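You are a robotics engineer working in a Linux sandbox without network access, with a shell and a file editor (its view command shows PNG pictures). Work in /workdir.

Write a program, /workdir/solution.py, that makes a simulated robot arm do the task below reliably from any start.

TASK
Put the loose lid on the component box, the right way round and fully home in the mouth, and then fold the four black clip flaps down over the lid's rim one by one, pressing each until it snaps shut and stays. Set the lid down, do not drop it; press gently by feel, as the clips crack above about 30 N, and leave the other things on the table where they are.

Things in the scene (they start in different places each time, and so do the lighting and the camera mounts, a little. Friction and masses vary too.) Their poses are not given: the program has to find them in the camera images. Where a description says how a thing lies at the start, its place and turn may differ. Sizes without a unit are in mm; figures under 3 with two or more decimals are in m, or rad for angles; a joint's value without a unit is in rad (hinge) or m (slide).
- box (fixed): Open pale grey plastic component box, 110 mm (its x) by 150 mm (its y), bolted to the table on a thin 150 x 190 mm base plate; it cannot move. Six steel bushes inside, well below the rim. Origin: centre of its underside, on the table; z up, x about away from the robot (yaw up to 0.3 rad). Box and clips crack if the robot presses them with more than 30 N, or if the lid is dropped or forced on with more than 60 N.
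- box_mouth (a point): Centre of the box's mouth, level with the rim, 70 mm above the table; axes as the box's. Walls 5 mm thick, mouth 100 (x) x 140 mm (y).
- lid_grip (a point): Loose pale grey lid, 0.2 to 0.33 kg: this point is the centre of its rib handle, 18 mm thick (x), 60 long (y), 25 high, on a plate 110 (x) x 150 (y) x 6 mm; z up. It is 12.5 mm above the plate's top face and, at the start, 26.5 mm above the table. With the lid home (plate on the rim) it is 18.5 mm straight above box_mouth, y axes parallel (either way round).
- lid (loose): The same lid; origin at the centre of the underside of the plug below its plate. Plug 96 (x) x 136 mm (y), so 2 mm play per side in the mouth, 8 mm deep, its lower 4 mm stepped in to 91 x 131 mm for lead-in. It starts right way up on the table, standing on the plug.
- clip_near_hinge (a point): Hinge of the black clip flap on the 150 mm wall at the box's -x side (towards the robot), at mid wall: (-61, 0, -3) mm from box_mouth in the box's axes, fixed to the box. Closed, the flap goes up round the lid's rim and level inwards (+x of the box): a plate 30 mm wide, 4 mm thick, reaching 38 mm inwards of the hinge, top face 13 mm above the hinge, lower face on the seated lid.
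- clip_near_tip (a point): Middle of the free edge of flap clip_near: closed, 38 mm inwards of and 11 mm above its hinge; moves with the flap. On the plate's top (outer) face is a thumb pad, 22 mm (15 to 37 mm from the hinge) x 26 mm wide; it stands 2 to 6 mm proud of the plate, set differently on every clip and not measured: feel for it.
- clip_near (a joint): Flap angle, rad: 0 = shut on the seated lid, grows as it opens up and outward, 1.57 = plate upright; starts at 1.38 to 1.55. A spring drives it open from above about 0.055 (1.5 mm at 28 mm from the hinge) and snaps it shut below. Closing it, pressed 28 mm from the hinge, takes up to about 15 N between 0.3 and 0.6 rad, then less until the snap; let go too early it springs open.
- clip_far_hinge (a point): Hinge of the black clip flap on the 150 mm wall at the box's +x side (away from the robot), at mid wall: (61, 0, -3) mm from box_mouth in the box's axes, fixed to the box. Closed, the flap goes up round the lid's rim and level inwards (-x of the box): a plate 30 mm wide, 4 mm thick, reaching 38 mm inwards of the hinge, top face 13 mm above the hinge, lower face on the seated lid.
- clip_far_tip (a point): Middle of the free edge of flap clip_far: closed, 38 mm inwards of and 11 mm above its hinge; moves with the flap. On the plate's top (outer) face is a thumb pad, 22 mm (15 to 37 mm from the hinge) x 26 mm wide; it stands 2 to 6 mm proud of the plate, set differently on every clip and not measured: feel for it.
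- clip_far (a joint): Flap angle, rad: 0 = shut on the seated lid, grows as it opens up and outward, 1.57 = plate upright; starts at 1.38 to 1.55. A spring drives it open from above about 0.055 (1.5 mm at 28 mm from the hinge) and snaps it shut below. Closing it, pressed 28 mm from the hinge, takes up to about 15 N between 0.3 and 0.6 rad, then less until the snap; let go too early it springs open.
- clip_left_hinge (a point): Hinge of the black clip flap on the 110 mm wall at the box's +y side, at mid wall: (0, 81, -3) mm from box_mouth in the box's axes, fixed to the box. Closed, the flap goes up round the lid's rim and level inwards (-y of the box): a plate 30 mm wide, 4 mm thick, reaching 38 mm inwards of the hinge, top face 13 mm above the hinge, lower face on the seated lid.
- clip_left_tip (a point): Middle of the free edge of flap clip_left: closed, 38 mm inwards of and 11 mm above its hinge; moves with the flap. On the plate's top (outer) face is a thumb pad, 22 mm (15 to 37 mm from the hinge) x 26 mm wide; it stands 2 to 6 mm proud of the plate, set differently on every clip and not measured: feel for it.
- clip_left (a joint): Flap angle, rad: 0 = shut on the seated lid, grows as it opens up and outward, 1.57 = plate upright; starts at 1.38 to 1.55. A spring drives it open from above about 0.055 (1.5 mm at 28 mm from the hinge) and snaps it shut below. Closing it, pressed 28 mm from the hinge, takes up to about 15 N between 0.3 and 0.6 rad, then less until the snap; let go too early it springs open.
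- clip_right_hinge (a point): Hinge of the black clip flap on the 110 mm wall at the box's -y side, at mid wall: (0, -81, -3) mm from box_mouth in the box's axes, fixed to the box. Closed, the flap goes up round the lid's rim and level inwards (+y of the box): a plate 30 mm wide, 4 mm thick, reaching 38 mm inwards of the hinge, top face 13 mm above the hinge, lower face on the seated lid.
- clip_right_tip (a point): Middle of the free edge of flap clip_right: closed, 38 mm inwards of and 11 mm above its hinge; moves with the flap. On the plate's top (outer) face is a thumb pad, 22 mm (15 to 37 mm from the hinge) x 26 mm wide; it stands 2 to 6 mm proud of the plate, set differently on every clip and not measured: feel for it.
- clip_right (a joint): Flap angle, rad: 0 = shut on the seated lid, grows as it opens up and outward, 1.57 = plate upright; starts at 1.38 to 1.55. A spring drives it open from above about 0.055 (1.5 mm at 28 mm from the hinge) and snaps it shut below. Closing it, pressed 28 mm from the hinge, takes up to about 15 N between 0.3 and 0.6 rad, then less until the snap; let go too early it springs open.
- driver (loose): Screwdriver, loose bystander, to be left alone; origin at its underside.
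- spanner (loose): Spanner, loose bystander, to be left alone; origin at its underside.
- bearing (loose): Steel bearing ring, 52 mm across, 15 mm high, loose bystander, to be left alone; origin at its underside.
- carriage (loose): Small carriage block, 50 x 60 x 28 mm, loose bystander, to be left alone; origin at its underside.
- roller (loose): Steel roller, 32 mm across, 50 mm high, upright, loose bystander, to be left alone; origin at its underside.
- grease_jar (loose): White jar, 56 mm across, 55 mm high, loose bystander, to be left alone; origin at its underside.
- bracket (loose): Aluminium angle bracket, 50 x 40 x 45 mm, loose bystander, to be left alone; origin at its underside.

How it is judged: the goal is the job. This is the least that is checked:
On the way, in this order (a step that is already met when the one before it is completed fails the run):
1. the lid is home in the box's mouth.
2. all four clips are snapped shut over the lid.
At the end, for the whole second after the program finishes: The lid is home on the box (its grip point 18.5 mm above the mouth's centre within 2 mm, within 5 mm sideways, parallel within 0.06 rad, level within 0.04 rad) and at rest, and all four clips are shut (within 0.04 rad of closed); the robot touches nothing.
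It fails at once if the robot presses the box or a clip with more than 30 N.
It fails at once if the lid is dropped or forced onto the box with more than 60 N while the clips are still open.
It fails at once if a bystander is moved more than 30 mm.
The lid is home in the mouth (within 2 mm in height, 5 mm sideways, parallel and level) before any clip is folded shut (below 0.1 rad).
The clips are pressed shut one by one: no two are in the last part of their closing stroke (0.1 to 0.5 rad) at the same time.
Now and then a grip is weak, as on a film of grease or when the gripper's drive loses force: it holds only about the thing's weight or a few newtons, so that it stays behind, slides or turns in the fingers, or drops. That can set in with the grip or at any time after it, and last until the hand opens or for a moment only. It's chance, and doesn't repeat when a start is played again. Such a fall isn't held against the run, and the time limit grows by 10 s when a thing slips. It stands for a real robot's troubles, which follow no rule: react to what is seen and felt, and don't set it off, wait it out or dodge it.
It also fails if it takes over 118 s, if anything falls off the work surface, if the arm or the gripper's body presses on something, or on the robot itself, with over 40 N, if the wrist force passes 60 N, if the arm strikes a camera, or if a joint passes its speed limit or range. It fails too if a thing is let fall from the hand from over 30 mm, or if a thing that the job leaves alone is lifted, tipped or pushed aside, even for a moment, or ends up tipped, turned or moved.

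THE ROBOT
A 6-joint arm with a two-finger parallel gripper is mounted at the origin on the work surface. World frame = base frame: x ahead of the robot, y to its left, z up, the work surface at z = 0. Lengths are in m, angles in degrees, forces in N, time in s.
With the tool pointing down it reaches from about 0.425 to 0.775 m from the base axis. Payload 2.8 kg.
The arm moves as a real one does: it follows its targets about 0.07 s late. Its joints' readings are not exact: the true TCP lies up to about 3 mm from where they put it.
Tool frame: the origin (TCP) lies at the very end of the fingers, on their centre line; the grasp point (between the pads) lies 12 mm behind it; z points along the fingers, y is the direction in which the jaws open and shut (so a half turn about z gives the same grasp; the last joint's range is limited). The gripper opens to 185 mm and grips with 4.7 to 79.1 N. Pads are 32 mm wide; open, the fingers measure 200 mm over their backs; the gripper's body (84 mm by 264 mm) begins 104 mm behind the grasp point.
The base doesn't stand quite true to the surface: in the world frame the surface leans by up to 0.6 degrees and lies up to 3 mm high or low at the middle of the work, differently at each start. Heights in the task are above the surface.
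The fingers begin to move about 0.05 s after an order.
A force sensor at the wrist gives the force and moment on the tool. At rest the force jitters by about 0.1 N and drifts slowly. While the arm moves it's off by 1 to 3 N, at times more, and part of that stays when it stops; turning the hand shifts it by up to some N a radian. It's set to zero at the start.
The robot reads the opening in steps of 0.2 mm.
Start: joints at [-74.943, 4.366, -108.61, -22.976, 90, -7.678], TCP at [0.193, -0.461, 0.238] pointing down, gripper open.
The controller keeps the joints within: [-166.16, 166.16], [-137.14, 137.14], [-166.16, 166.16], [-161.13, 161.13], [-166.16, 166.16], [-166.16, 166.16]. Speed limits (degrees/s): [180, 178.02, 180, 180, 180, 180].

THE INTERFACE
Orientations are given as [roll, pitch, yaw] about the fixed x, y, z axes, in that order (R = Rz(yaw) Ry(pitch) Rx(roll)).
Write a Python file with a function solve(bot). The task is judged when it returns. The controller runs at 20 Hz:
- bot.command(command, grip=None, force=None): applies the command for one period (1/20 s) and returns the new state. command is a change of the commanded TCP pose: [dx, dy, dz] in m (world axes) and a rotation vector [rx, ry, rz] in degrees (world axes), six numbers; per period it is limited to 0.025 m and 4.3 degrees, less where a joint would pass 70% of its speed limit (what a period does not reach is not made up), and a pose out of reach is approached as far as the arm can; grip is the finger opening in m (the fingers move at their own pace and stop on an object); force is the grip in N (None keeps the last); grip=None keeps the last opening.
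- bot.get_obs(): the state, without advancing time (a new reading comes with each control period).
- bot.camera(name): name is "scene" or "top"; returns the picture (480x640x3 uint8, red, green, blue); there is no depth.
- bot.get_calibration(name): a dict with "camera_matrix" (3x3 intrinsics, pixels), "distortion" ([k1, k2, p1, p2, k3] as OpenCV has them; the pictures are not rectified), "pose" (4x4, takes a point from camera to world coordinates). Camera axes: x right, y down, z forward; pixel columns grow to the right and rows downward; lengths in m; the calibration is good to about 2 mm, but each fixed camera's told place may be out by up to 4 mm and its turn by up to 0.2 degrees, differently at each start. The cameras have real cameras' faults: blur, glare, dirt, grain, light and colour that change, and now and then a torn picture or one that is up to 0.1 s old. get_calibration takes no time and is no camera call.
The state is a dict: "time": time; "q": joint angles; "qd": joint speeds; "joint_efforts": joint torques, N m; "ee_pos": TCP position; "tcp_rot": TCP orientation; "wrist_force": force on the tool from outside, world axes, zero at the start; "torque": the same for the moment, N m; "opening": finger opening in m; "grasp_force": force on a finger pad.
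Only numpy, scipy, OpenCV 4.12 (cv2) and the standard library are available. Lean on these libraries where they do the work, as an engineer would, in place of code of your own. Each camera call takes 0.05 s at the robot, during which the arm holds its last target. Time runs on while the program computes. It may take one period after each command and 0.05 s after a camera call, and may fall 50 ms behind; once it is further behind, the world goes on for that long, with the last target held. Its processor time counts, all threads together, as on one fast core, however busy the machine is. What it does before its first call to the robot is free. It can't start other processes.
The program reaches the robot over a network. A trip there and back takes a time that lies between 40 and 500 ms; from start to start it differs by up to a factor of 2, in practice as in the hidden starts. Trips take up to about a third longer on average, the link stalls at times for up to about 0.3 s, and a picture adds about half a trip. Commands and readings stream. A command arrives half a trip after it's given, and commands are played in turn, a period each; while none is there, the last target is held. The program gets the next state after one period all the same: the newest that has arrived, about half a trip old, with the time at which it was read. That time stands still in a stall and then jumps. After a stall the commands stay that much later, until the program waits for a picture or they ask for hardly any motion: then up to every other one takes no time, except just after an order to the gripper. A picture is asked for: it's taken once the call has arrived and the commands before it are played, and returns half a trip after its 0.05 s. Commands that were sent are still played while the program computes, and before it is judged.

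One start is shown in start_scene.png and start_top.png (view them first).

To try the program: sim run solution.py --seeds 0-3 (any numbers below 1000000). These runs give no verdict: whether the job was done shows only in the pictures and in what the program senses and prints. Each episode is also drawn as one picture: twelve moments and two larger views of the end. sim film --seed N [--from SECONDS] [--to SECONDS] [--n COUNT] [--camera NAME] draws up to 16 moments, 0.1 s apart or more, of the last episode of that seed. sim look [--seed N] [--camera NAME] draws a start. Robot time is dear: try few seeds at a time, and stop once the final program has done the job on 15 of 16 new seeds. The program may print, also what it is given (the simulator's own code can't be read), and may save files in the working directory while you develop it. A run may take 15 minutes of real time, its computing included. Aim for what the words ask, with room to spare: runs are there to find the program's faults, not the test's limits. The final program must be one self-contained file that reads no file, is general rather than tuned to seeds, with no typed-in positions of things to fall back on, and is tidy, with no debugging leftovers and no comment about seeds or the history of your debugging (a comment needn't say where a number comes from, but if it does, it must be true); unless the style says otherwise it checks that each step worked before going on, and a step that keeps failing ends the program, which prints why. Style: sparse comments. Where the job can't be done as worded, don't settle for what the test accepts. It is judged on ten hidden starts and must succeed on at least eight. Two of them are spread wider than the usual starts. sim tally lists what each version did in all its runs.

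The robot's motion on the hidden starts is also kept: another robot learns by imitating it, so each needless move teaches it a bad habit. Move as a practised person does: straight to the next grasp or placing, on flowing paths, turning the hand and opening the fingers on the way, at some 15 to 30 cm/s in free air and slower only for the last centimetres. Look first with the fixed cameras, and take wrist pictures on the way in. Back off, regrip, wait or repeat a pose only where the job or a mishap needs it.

View /workdir/start_scene.png

View /workdir/start_top.png

```bash
cd /workdir; ls -la; sim --help; sim run --help; sim look --help; sim film --help; nproc; python3 -V
```

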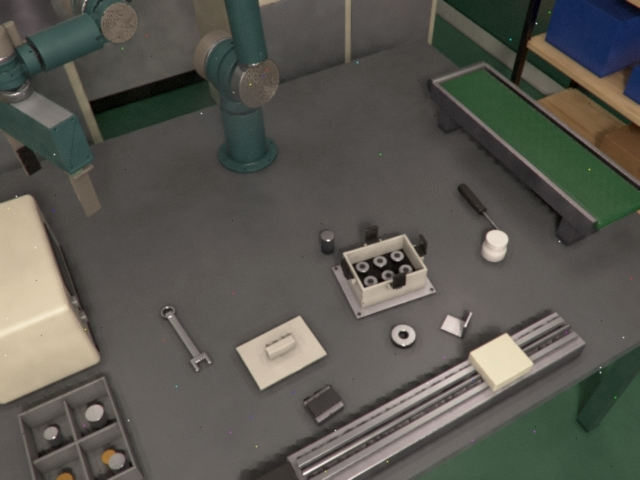

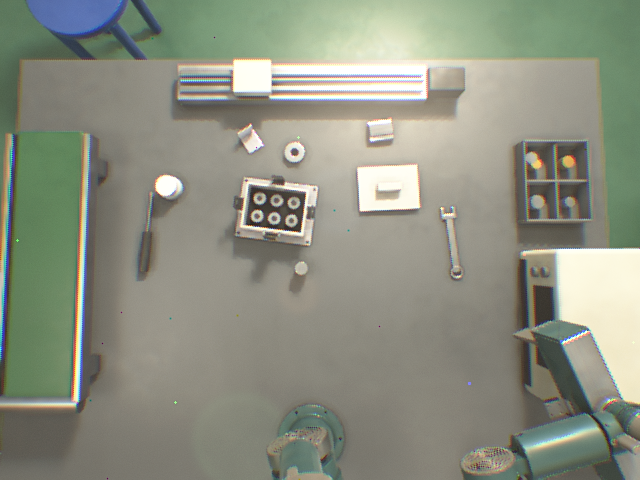

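```text
total 816
drwxr-xr-x  3 agent agent   4096 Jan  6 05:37 .
drwxr-xr-x 23 root  root    4096 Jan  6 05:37 ..
drwxr-xr-x  2 agent agent   4096 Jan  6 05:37 pics
-rw-r--r--  1 agent agent 420437 Jan  1  1970 start_scene.png
-rw-r--r--  1 agent agent 401353 Jan  1  1970 start_top.png
usage: sim [-h] {run,look,film,tally} ...

positional arguments:
  {run,look,film,tally}

options:
  -h, --help            show this help message and exit
usage: sim run [-h] [--seeds SEEDS] [--film] program

positional arguments:
  program

options:
  -h, --help     show this help message and exit
  --seeds SEEDS
  --film
usage: sim look [-h] [--seed SEED] [--camera CAMERA]

options:
  -h, --help       show this help message and exit
  --seed SEED
  --camera CAMERA
usage: sim film [-h] [--seed SEED] [--from START] [--to STOP] [--n N]
                [--camera CAMERA]

options:
  -h, --help       show this help message and exit
  --seed SEED
  --from START
  --to STOP
  --n N
  --camera CAMERA
4
Python 3.13.15
```

```bash
cd /workdir; mkdir -p data; cat > grab.py <<'E'
import numpy as np, pickle, time, os
def solve(bot):
    d={'obs':bot.get_obs()}
    for c in ('scene','top'):
        d[c+'_cal']=bot.get_calibration(c); d[c]=[]
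    ts=[]
    for i in range(3):
        for c in ('scene','top'):
            d[c].append(bot.camera(c)); ts.append(bot.get_obs()['time'])
    print(ts)
    n=len(os.listdir('data'))
    pickle.dump(d,open('data/s%d_%d.pkl'%(n,int(d['top'][0].sum())%1000),'wb'))
    if n==0: print(d['obs'],d['scene_cal'],d['top_cal'])
E
time sim run grab.py --seeds 0-7; ls data pics
```

```text
seed 0: ran (3.14 s)
  peaks (forces smoothed over 0.04 s; joint_speed as a share of its limit): {'wrist_N': 0.02, 'joint_speed': 0.0}
  printed:
    [0.2167, 0.55, 0.8333, 1.1583, 1.4167, 1.75]
seed 1: ran (3.33 s)
  peaks (forces smoothed over 0.04 s; joint_speed as a share of its limit): {'wrist_N': 0.03, 'joint_speed': 0.0}
  printed:
    [0.2333, 0.5917, 0.9333, 1.275, 1.5917, 1.9167]
seed 2: ran (3.77 s)
  peaks (forces smoothed over 0.04 s; joint_speed as a share of its limit): {'wrist_N': 0.15, 'joint_speed': 0.0}
  printed:
    [0.275, 0.6917, 1.0833, 1.5833, 1.9167, 2.325]
seed 3: ran (3.18 s)
  peaks (forces smoothed over 0.04 s; joint_speed as a share of its limit): {'wrist_N': 0.02, 'joint_speed': 0.0}
  printed:
    [0.2333, 0.5417, 0.825, 1.1833, 1.475, 1.8]
    {'time': 0.0, 'q': array([ -74.94205145,    4.39752065, -108.65922957,  -22.9454832 ,
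             90.00156718,   -7.67765219]), 'qd': array([-0.03500375,  0.02575686,  0.01609464,  0.02549047, -0.00465402,
           -0.04158953]), 'joint_efforts': array([-2.10272231e-01, -2.77231052e+01,  1.80649156e+01, -5.39546348e+00,
           -1.54370846e-03, -5.99969832e-03]), 'ee_pos': array([ 0.19313834, -0.4606656 ,  0.23770593]), 'tcp_rot': array([-1.79983582e+02,  1.10060171e-01, -6.72643850e+01]), 'wrist_force': array([0., 0., 0.]), 'torque': array([-0.0080053 ,  0.00125385,  0.00610264]), 'grasp_force': 0.0, 'opening': 0.18456899999999998} {'camera_matrix': array([[603.46666667,   0.        , 337.5       ],
           [  0.        , 603.46666667, 254.56666667],
           [  0.        ,   0.        ,   1.        ]]), 'distortion': array([-0.0103,  0.    ,  0.    ,  0.    ,  0.    ]), 'pose': array([[ 0.48157437,  0.69893442, -0.52875022,  1.2223725 ],
           [ 0.87639971, -0.38191292,  0.2933702 , -0.40963053],
           [ 0.00311   , -0.60467611, -0.7964654 ,  1.10365736],
           [ 0.        ,  0.        ,  0.        ,  1.        ]])} {'camera_matrix': array([[489.59,   0.  , 316.41],
           [  0.  , 489.59, 217.19],
           [  0.  ,   0.  ,   1.  ]]), 'distortion': array([0., 0., 0., 0., 0.]), 'pose': array([[ 0.02341428, -0.99656159,  0.0794781 ,  0.42542949],
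           [-0.99965093, -0.02236518,  0.01406462, -0.02003713],
           [-0.01223872, -0.07977967, -0.99673739,  1.24761647],
           [ 0.        ,  0.        ,  0.        ,  1.        ]])}
seed 4: ran (4.01 s)
  peaks (forces smoothed over 0.04 s; joint_speed as a share of its limit): {'wrist_N': 0.02, 'joint_speed': 0.0}
  printed:
    [0.3, 0.7083, 1.175, 1.6417, 2.125, 2.575]
seed 5: ran (4.28 s)
  peaks (forces smoothed over 0.04 s; joint_speed as a share of its limit): {'wrist_N': 0.03, 'joint_speed': 0.0}
  printed:
    [0.475, 0.925, 1.3917, 1.9, 2.3583, 2.85]
seed 6: ran (3.51 s)
  peaks (forces smoothed over 0.04 s; joint_speed as a share of its limit): {'wrist_N': 0.02, 'joint_speed': 0.0}
  printed:
    [0.2167, 0.5833, 0.9083, 1.4167, 1.7917, 2.1]
seed 7: ran (4.04 s)
  peaks (forces smoothed over 0.04 s; joint_speed as a share of its limit): {'wrist_N': 0.02, 'joint_speed': 0.0}
  printed:
    [0.4, 0.8417, 1.275, 1.7083, 2.1917, 2.5917]
8 run
data:
s0_106.pkl
s1_262.pkl
s2_227.pkl
s3_193.pkl
s4_210.pkl
s5_230.pkl
s6_484.pkl
s7_440.pkl

pics:

real	0m22.934s
user	0m0.034s
sys	0m0.012s
```

```bash
cd /workdir; cat > v.py <<'E'
import pickle,glob,cv2,numpy as np
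fs=sorted(glob.glob('data/s*.pkl'))
D=[pickle.load(open(f,'rb')) for f in fs]
for c in('top','scene'):
    ims=[d[c][0][:,:,::-1] for d in D]
    cv2.imwrite(f'm_{c}.png',np.vstack([np.hstack(ims[i:i+3]) for i in (0,3)]+[np.hstack(ims[6:8]+[ims[0]*0])]))
np.set_printoptions(precision=3,suppress=True)
for d in D:
    print(d['obs']['q'],d['obs']['ee_pos'],d['obs']['tcp_rot'])
    for c in('top','scene'): k=d[c+'_cal'];print(c,k['camera_matrix'][[0,0,1],[0,2,2]],k['distortion'],k['pose'][:3,3],k['pose'][:3,2])
E
python3 v.py
```

View /workdir/m_top.png

View /workdir/m_scene.png

```text
[ -74.942    4.398 -108.659  -22.945   90.002   -7.678] [ 0.193 -0.461  0.238] [-179.984    0.11   -67.264]
top [489.59 316.41 217.19] [0. 0. 0. 0. 0.] [ 0.425 -0.02   1.248] [ 0.079  0.014 -0.997]
scene [603.467 337.5   254.567] [-0.01  0.    0.    0.    0.  ] [ 1.222 -0.41   1.104] [-0.529  0.293 -0.796]
[ -74.942    4.398 -108.658  -22.945   90.      -7.677] [ 0.193 -0.461  0.238] [-179.985    0.109  -67.265]
top [489.59 316.41 217.19] [0. 0. 0. 0. 0.] [ 0.422 -0.008  1.249] [ 0.101 -0.018 -0.995]
scene [603.467 337.5   254.567] [-0.01  0.    0.    0.    0.  ] [ 1.233 -0.398  1.097] [-0.538  0.286 -0.793]
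[ -74.943    4.397 -108.658  -22.945   90.      -7.679] [ 0.193 -0.461  0.238] [-179.985    0.108  -67.264]
top [489.59 316.41 217.19] [0. 0. 0. 0. 0.] [ 0.43  -0.034  1.227] [ 0.095  0.003 -0.995]
scene [603.467 337.5   254.567] [-0.01  0.    0.    0.    0.  ] [ 1.215 -0.401  1.112] [-0.532  0.298 -0.793]
[ -74.943    4.398 -108.659  -22.946   90.      -7.677] [ 0.193 -0.461  0.238] [-179.985    0.11   -67.266]
top [489.59 316.41 217.19] [0. 0. 0. 0. 0.] [ 0.425 -0.017  1.247] [ 0.096 -0.001 -0.995]
scene [603.467 337.5   254.567] [-0.01  0.    0.    0.    0.  ] [ 1.226 -0.417  1.069] [-0.546  0.321 -0.774]
[ -74.944    4.397 -108.659  -22.946   89.999   -7.677] [ 0.193 -0.461  0.238] [-179.986    0.109  -67.267]
top [489.59 316.41 217.19] [0. 0. 0. 0. 0.] [ 0.461 -0.034  1.242] [ 0.071  0.001 -0.997]
scene [603.467 337.5   254.567] [-0.01  0.    0.    0.    0.  ] [ 1.224 -0.405  1.101] [-0.538  0.308 -0.785]
[ -74.943    4.398 -108.659  -22.945   90.      -7.678] [ 0.193 -0.461  0.238] [-179.985    0.11   -67.265]
top [489.59 316.41 217.19] [0. 0. 0. 0. 0.] [ 0.423 -0.028  1.254] [ 0.102  0.014 -0.995]
scene [603.467 337.5   254.567] [-0.01  0.    0.    0.    0.  ] [ 1.238 -0.379  1.098] [-0.558  0.293 -0.776]
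[ -74.942    4.397 -108.659  -22.947   90.001   -7.679] [ 0.193 -0.461  0.238] [-179.985    0.108  -67.264]
top [489.59 316.41 217.19] [0. 0. 0. 0. 0.] [ 0.424 -0.016  1.237] [ 0.089 -0.01  -0.996]
scene [603.467 337.5   254.567] [-0.01  0.    0.    0.    0.  ] [ 1.22  -0.418  1.094] [-0.532  0.311 -0.788]
[ -74.943    4.397 -108.659  -22.947   90.001   -7.678] [ 0.193 -0.461  0.238] [-179.985    0.109  -67.265]
top [489.59 316.41 217.19] [0. 0. 0. 0. 0.] [ 0.406 -0.036  1.231] [ 0.11   0.025 -0.994]
scene [603.467 337.5   254.567] [-0.01  0.    0.    0.    0.  ] [ 1.205 -0.423  1.075] [-0.531  0.311 -0.788]
```

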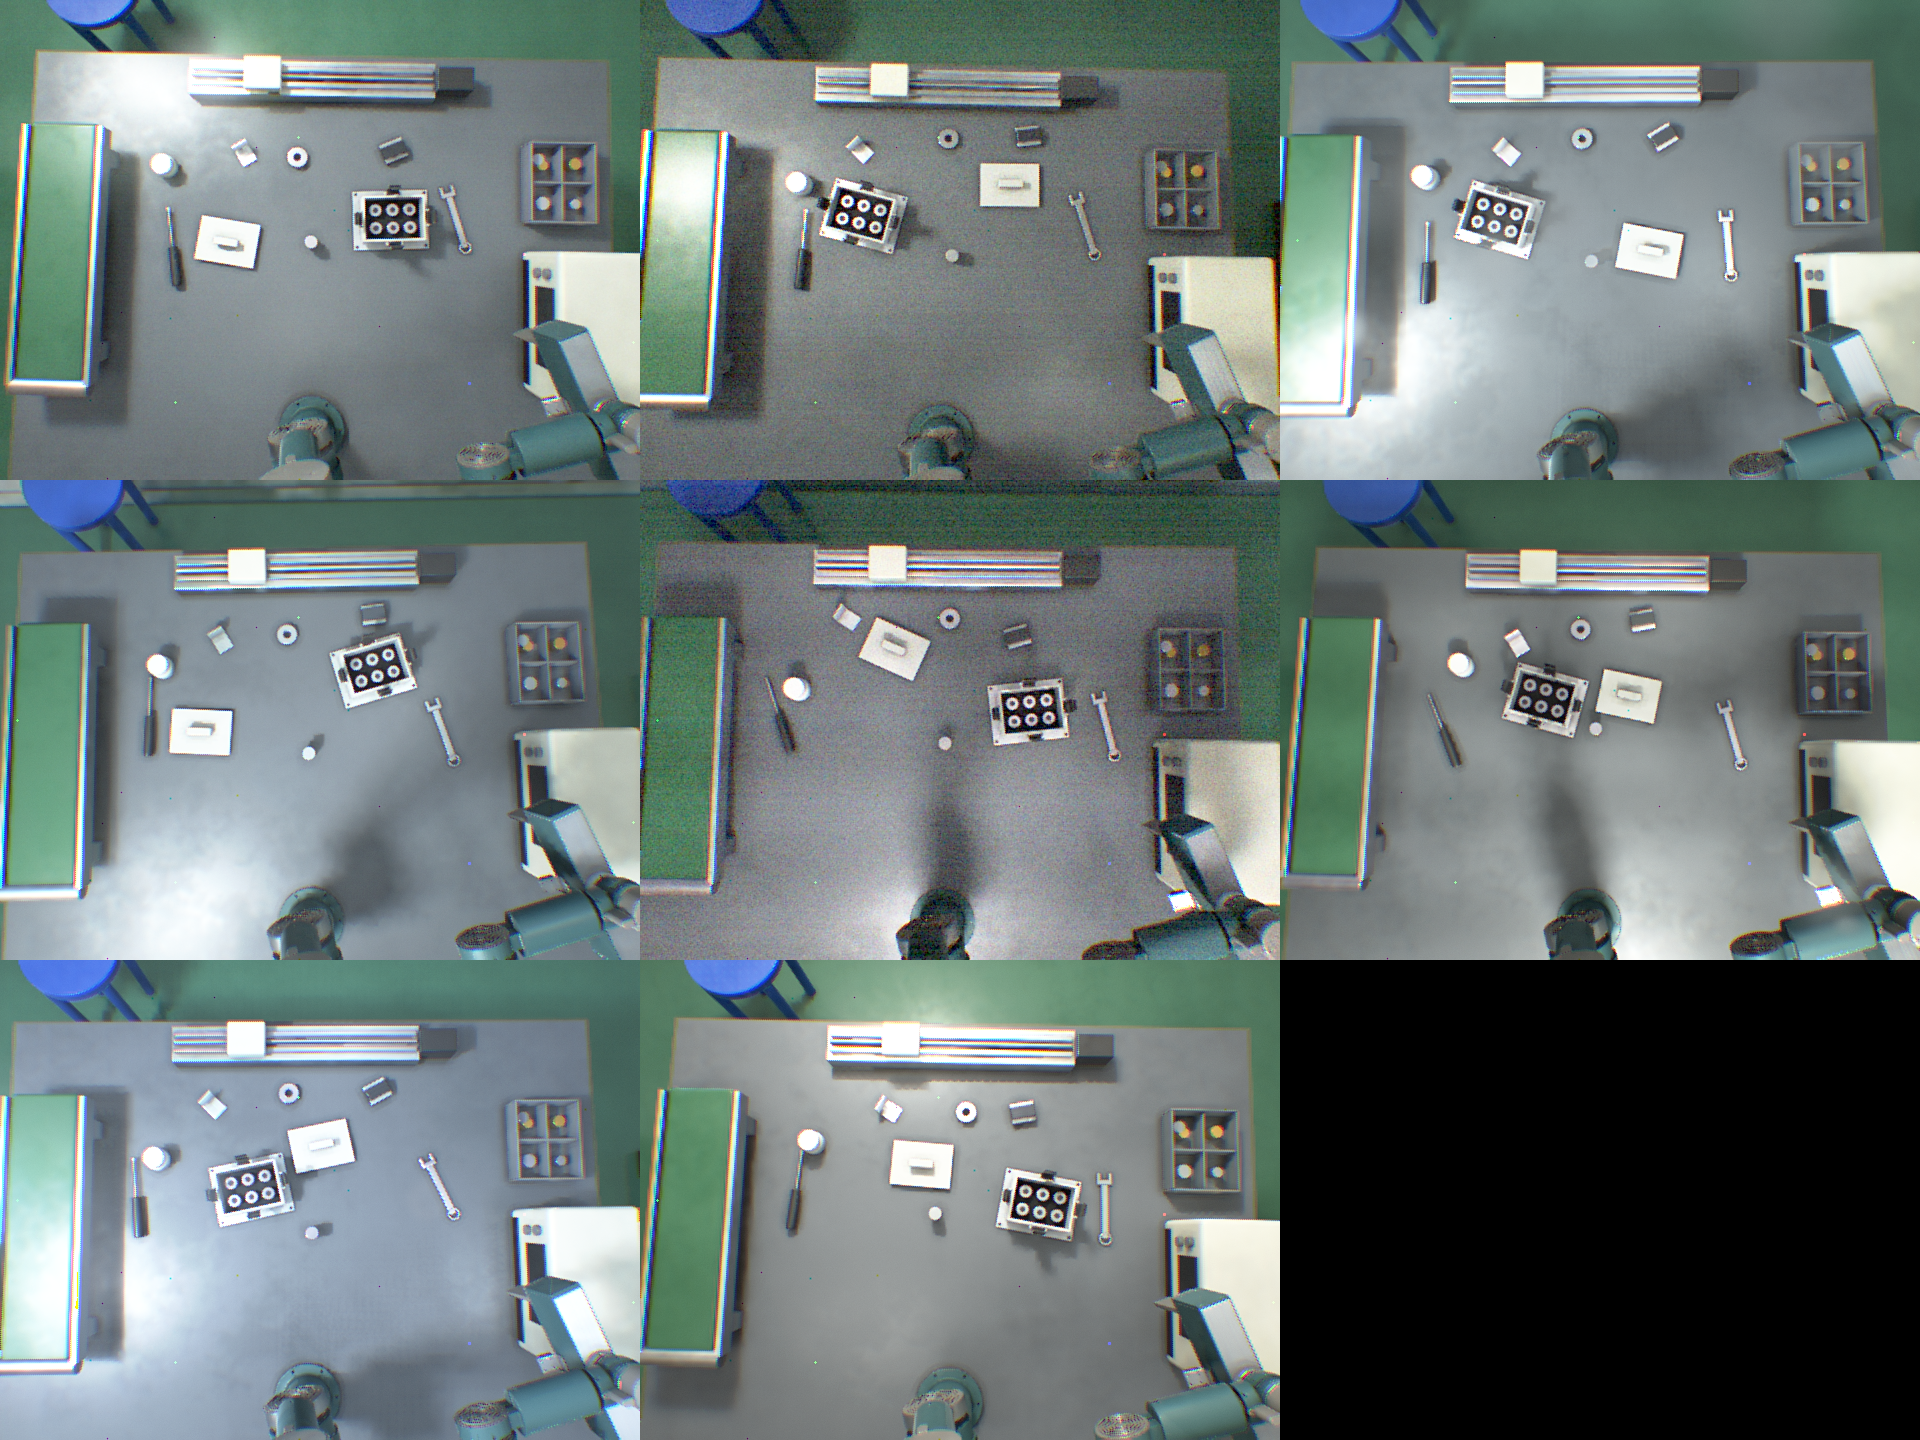

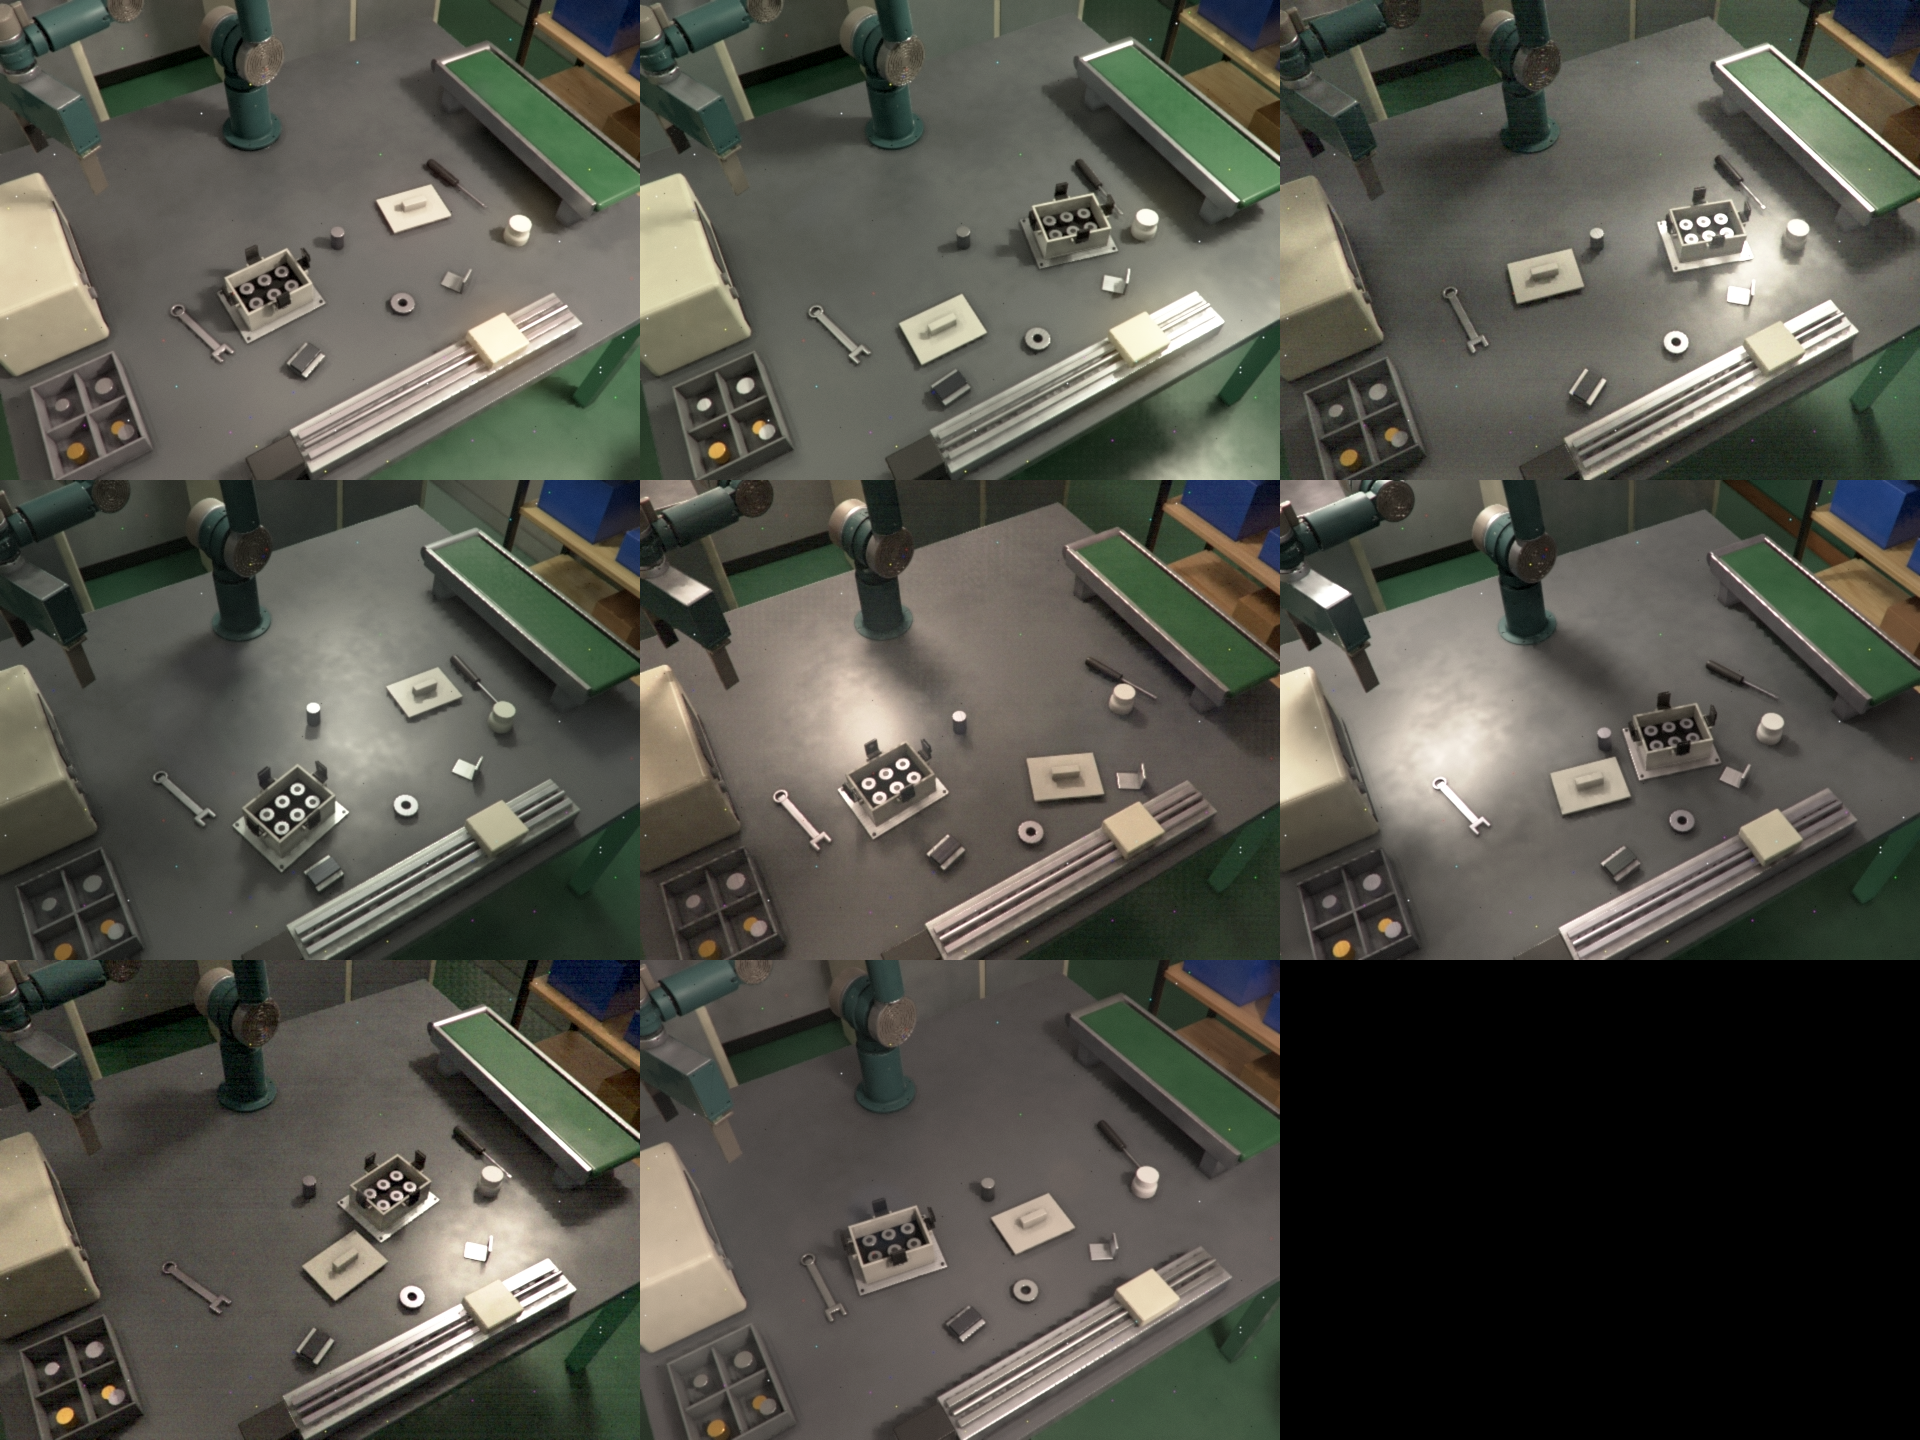

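```bash
cd /workdir; cat > v2.py <<'E'
import pickle,glob,cv2,numpy as np
fs=sorted(glob.glob('data/s*.pkl'))
D=[pickle.load(open(f,'rb')) for f in fs]
def crop(i,c,x,y,r=60):
    im=np.mean(D[i][c],0).astype('u1')[:,:,::-1]
    return cv2.resize(cv2.getRectSubPix(im,(2*r,2*r),(x,y)),(480,480),interpolation=cv2.INTER_CUBIC)
r1=[crop(0,'top',391,218),crop(0,'top',228,240),crop(4,'top',390,232),crop(6,'top',280,210,80)]
r2=[crop(0,'scene',272,295),crop(0,'scene',412,208),crop(7,'scene',256,290),crop(3,'scene',290,335)]
r3=[crop(0,'scene',60,140,70),crop(7,'scene',60,140,70),crop(0,'top',560,360,70),crop(7,'top',400,245)]
cv2.imwrite('z.png',np.vstack([np.hstack(r) for r in (r1,r2,r3)]))
E
python3 v2.py
```

View /workdir/z.png

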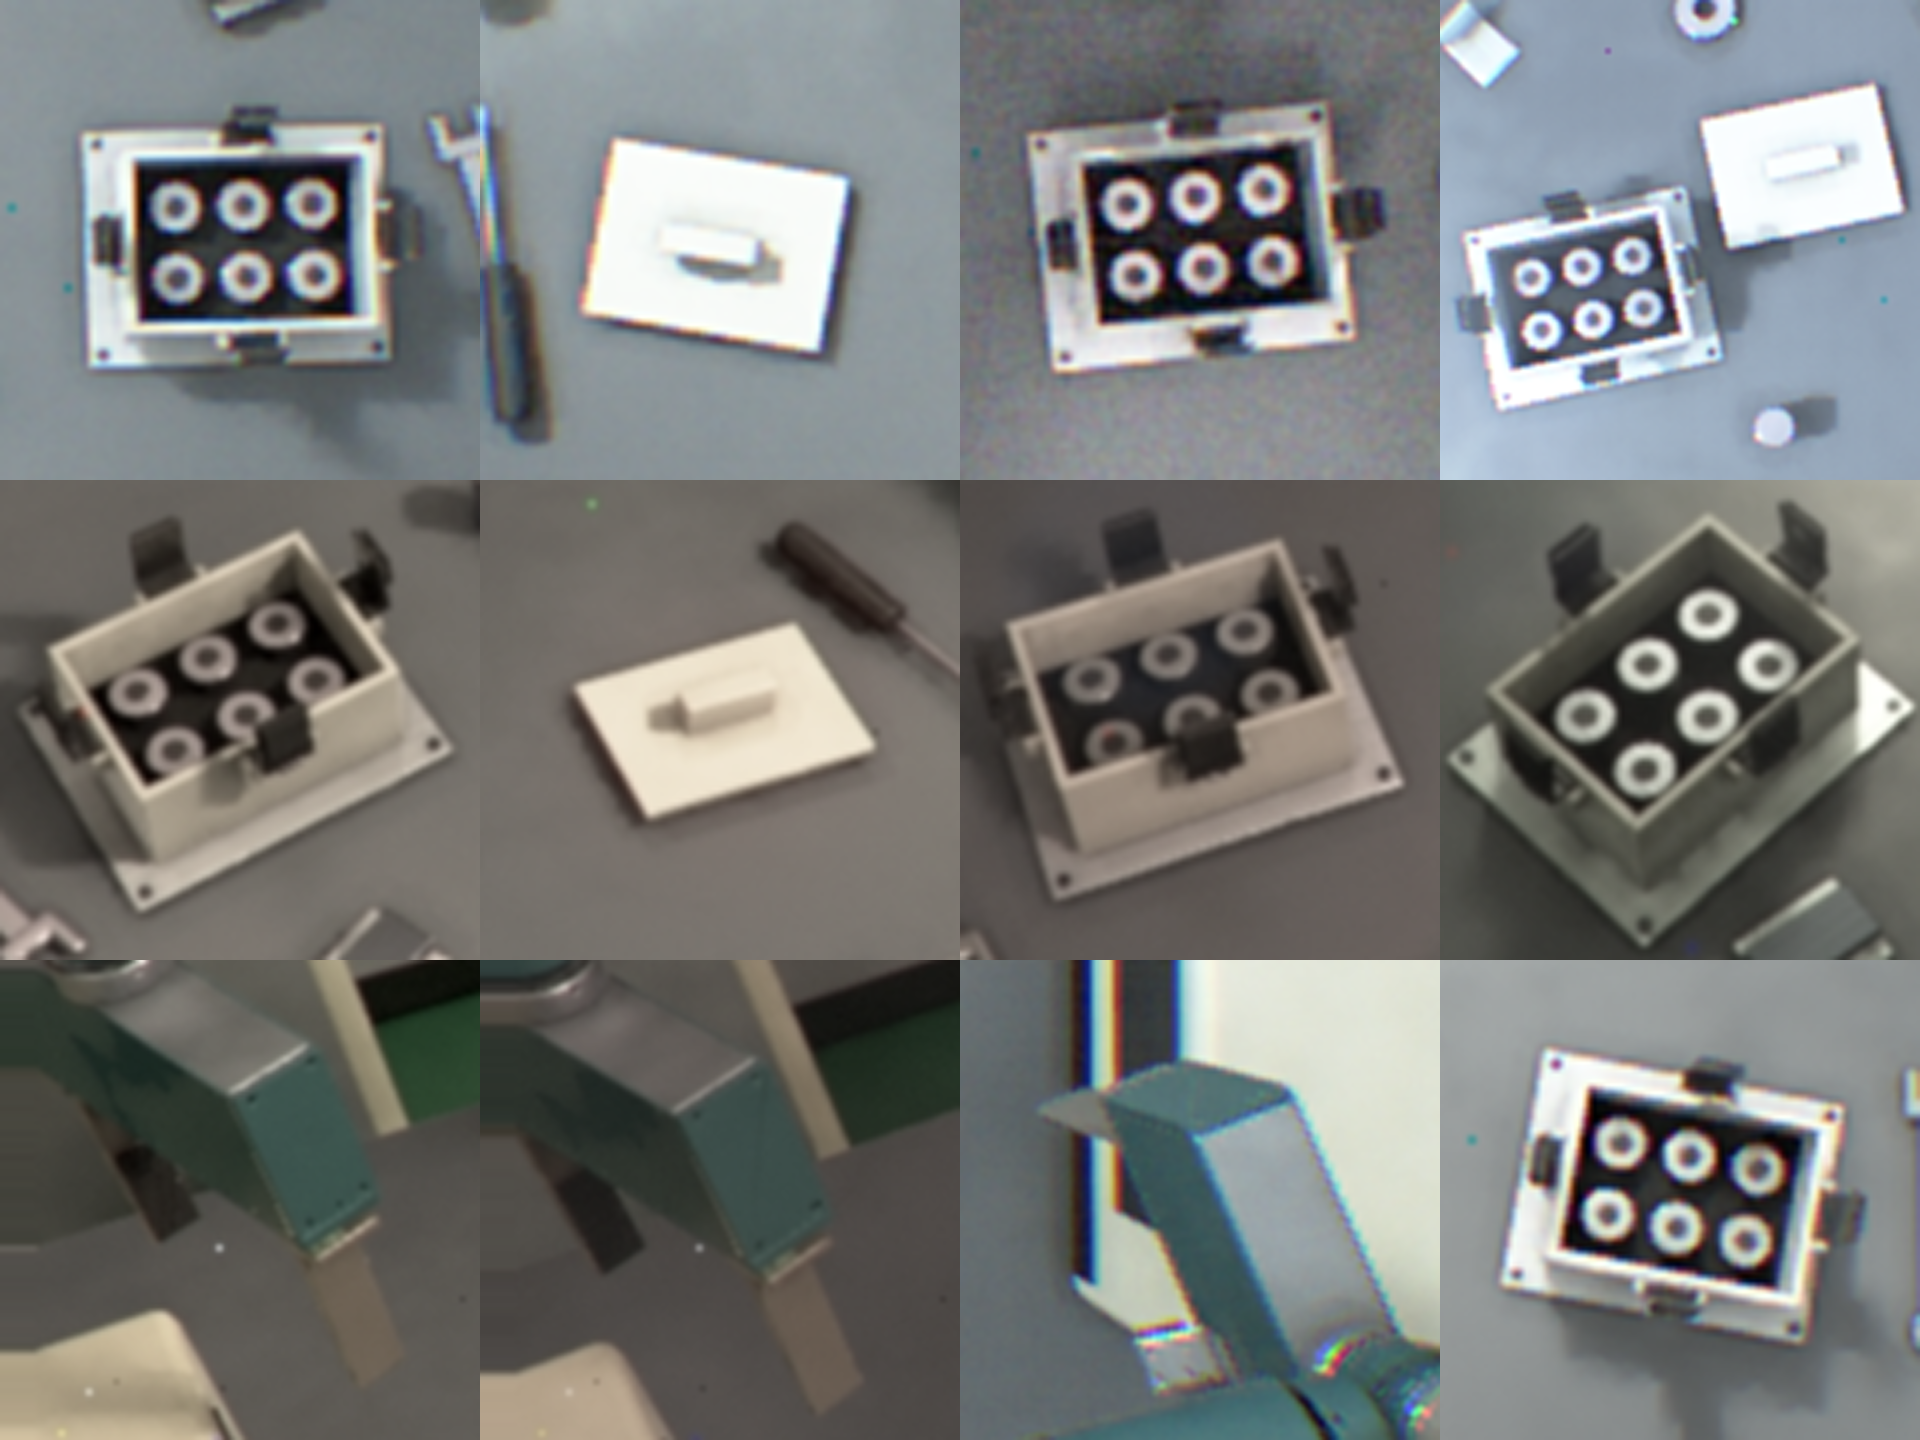

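```bash
cd /workdir; cat > v3.py <<'E'
import pickle,glob,cv2,numpy as np
fs=sorted(glob.glob('data/s*.pkl'))
D=[pickle.load(open(f,'rb')) for f in fs]
for i,d in enumerate(D):
  for c in('top','scene'):
    g=[im[:,:,1].astype('f4') for im in d[c]]
    out=[]
    for a,b in((0,1),(1,2)):
        sh=[cv2.phaseCorrelate(cv2.GaussianBlur(g[a][r:r+120],(0,0),1),cv2.GaussianBlur(g[b][r:r+120],(0,0),1),cv2.createHanningWindow((640,120),cv2.CV_32F))[0] for r in range(0,480,120)]
        out.append((np.abs(sh).max().round(2),(g[a]-g[b]).std().round(1),(g[a]-g[b]).mean().round(1)))
    print(i,c,np.array(out).ravel())
d=D[0]
print(d['top'][0][218,340:440,1]);print(d['top'][0][228,180:280,1])
E
python3 v3.py
```

```text
0 top [ 0.04        3.70000005  3.79999995  0.03        3.70000005 -4.        ]
0 scene [ 0.03        2.5999999  -0.30000001  0.03        2.5999999  -0.40000001]
1 top [ 0.05       12.19999981 -2.5999999   0.06       11.60000038  2.79999995]
1 scene [0.01       4.         0.30000001 0.02       3.4000001  0.1       ]
2 top [0.02       2.0999999  4.69999981 0.06       1.79999995 3.0999999 ]
2 scene [ 0.03       7.5999999 -1.         0.07      14.5       -0.5      ]
3 top [ 0.03        1.89999998  2.29999995  0.03        1.79999995 -1.10000002]
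3 scene [ 0.02        4.5         0.69999999  0.03        4.0999999  -0.60000002]
4 top [ 0.07       13.39999962  0.1         0.06       13.80000019 -0.30000001]
4 scene [ 0.01       3.0999999 -0.         0.03       3.0999999  0.       ]
5 top [ 0.02        7.         -2.0999999   0.03        7.0999999   1.79999995]
5 scene [0.04       6.0999999  0.2        0.04       8.60000038 1.29999995]
6 top [ 0.01        1.5        -0.          0.03        1.79999995  3.29999995]
6 scene [ 0.06        5.19999981  0.1         0.04        5.5        -0.40000001]
7 top [ 0.03        2.20000005  4.          0.02        2.79999995 -7.80000019]
7 scene [0.03      2.0999999 0.        0.03      2.        0.       ]
[146 149 146 146 142 138 143 144 137 130 129 110 157 243 183 103  82 114
  91  42  39  63 160 224 195  65  20  20  33  42  24  23  29  30  32  36
  37  32  31  38  40  37  41  33  45  60  67  65  63  70  59  47  46  29
  35  37  39  36  45  42  42  40  51  50  59  63  60  60  60  60  46  40
  32  33  24  20  28  21  59 121 181 200 219 250 237 126  74  84  66  62
  60  75  86  89  88  83  76  76  93 101]
[153 158 155 157 155 160 156 156 157 157 151 147 151 150 149 143 137 136
 111 126 250 255 252 252 252 252 252 252 252 254 253 253 253 252 252 250
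 251 252 252 252 252 253 253 253 253 252 252 253 253 253 252 252 252 252
 252 252 253 253 253 253 253 252 253 253 253 252 252 252 253 253 252 252
 252 252 252 252 253 254 255 255 153  77 111 123 146 151 151 151 156 155
 155 154 155 156 159 161 158 160 157 158]
```

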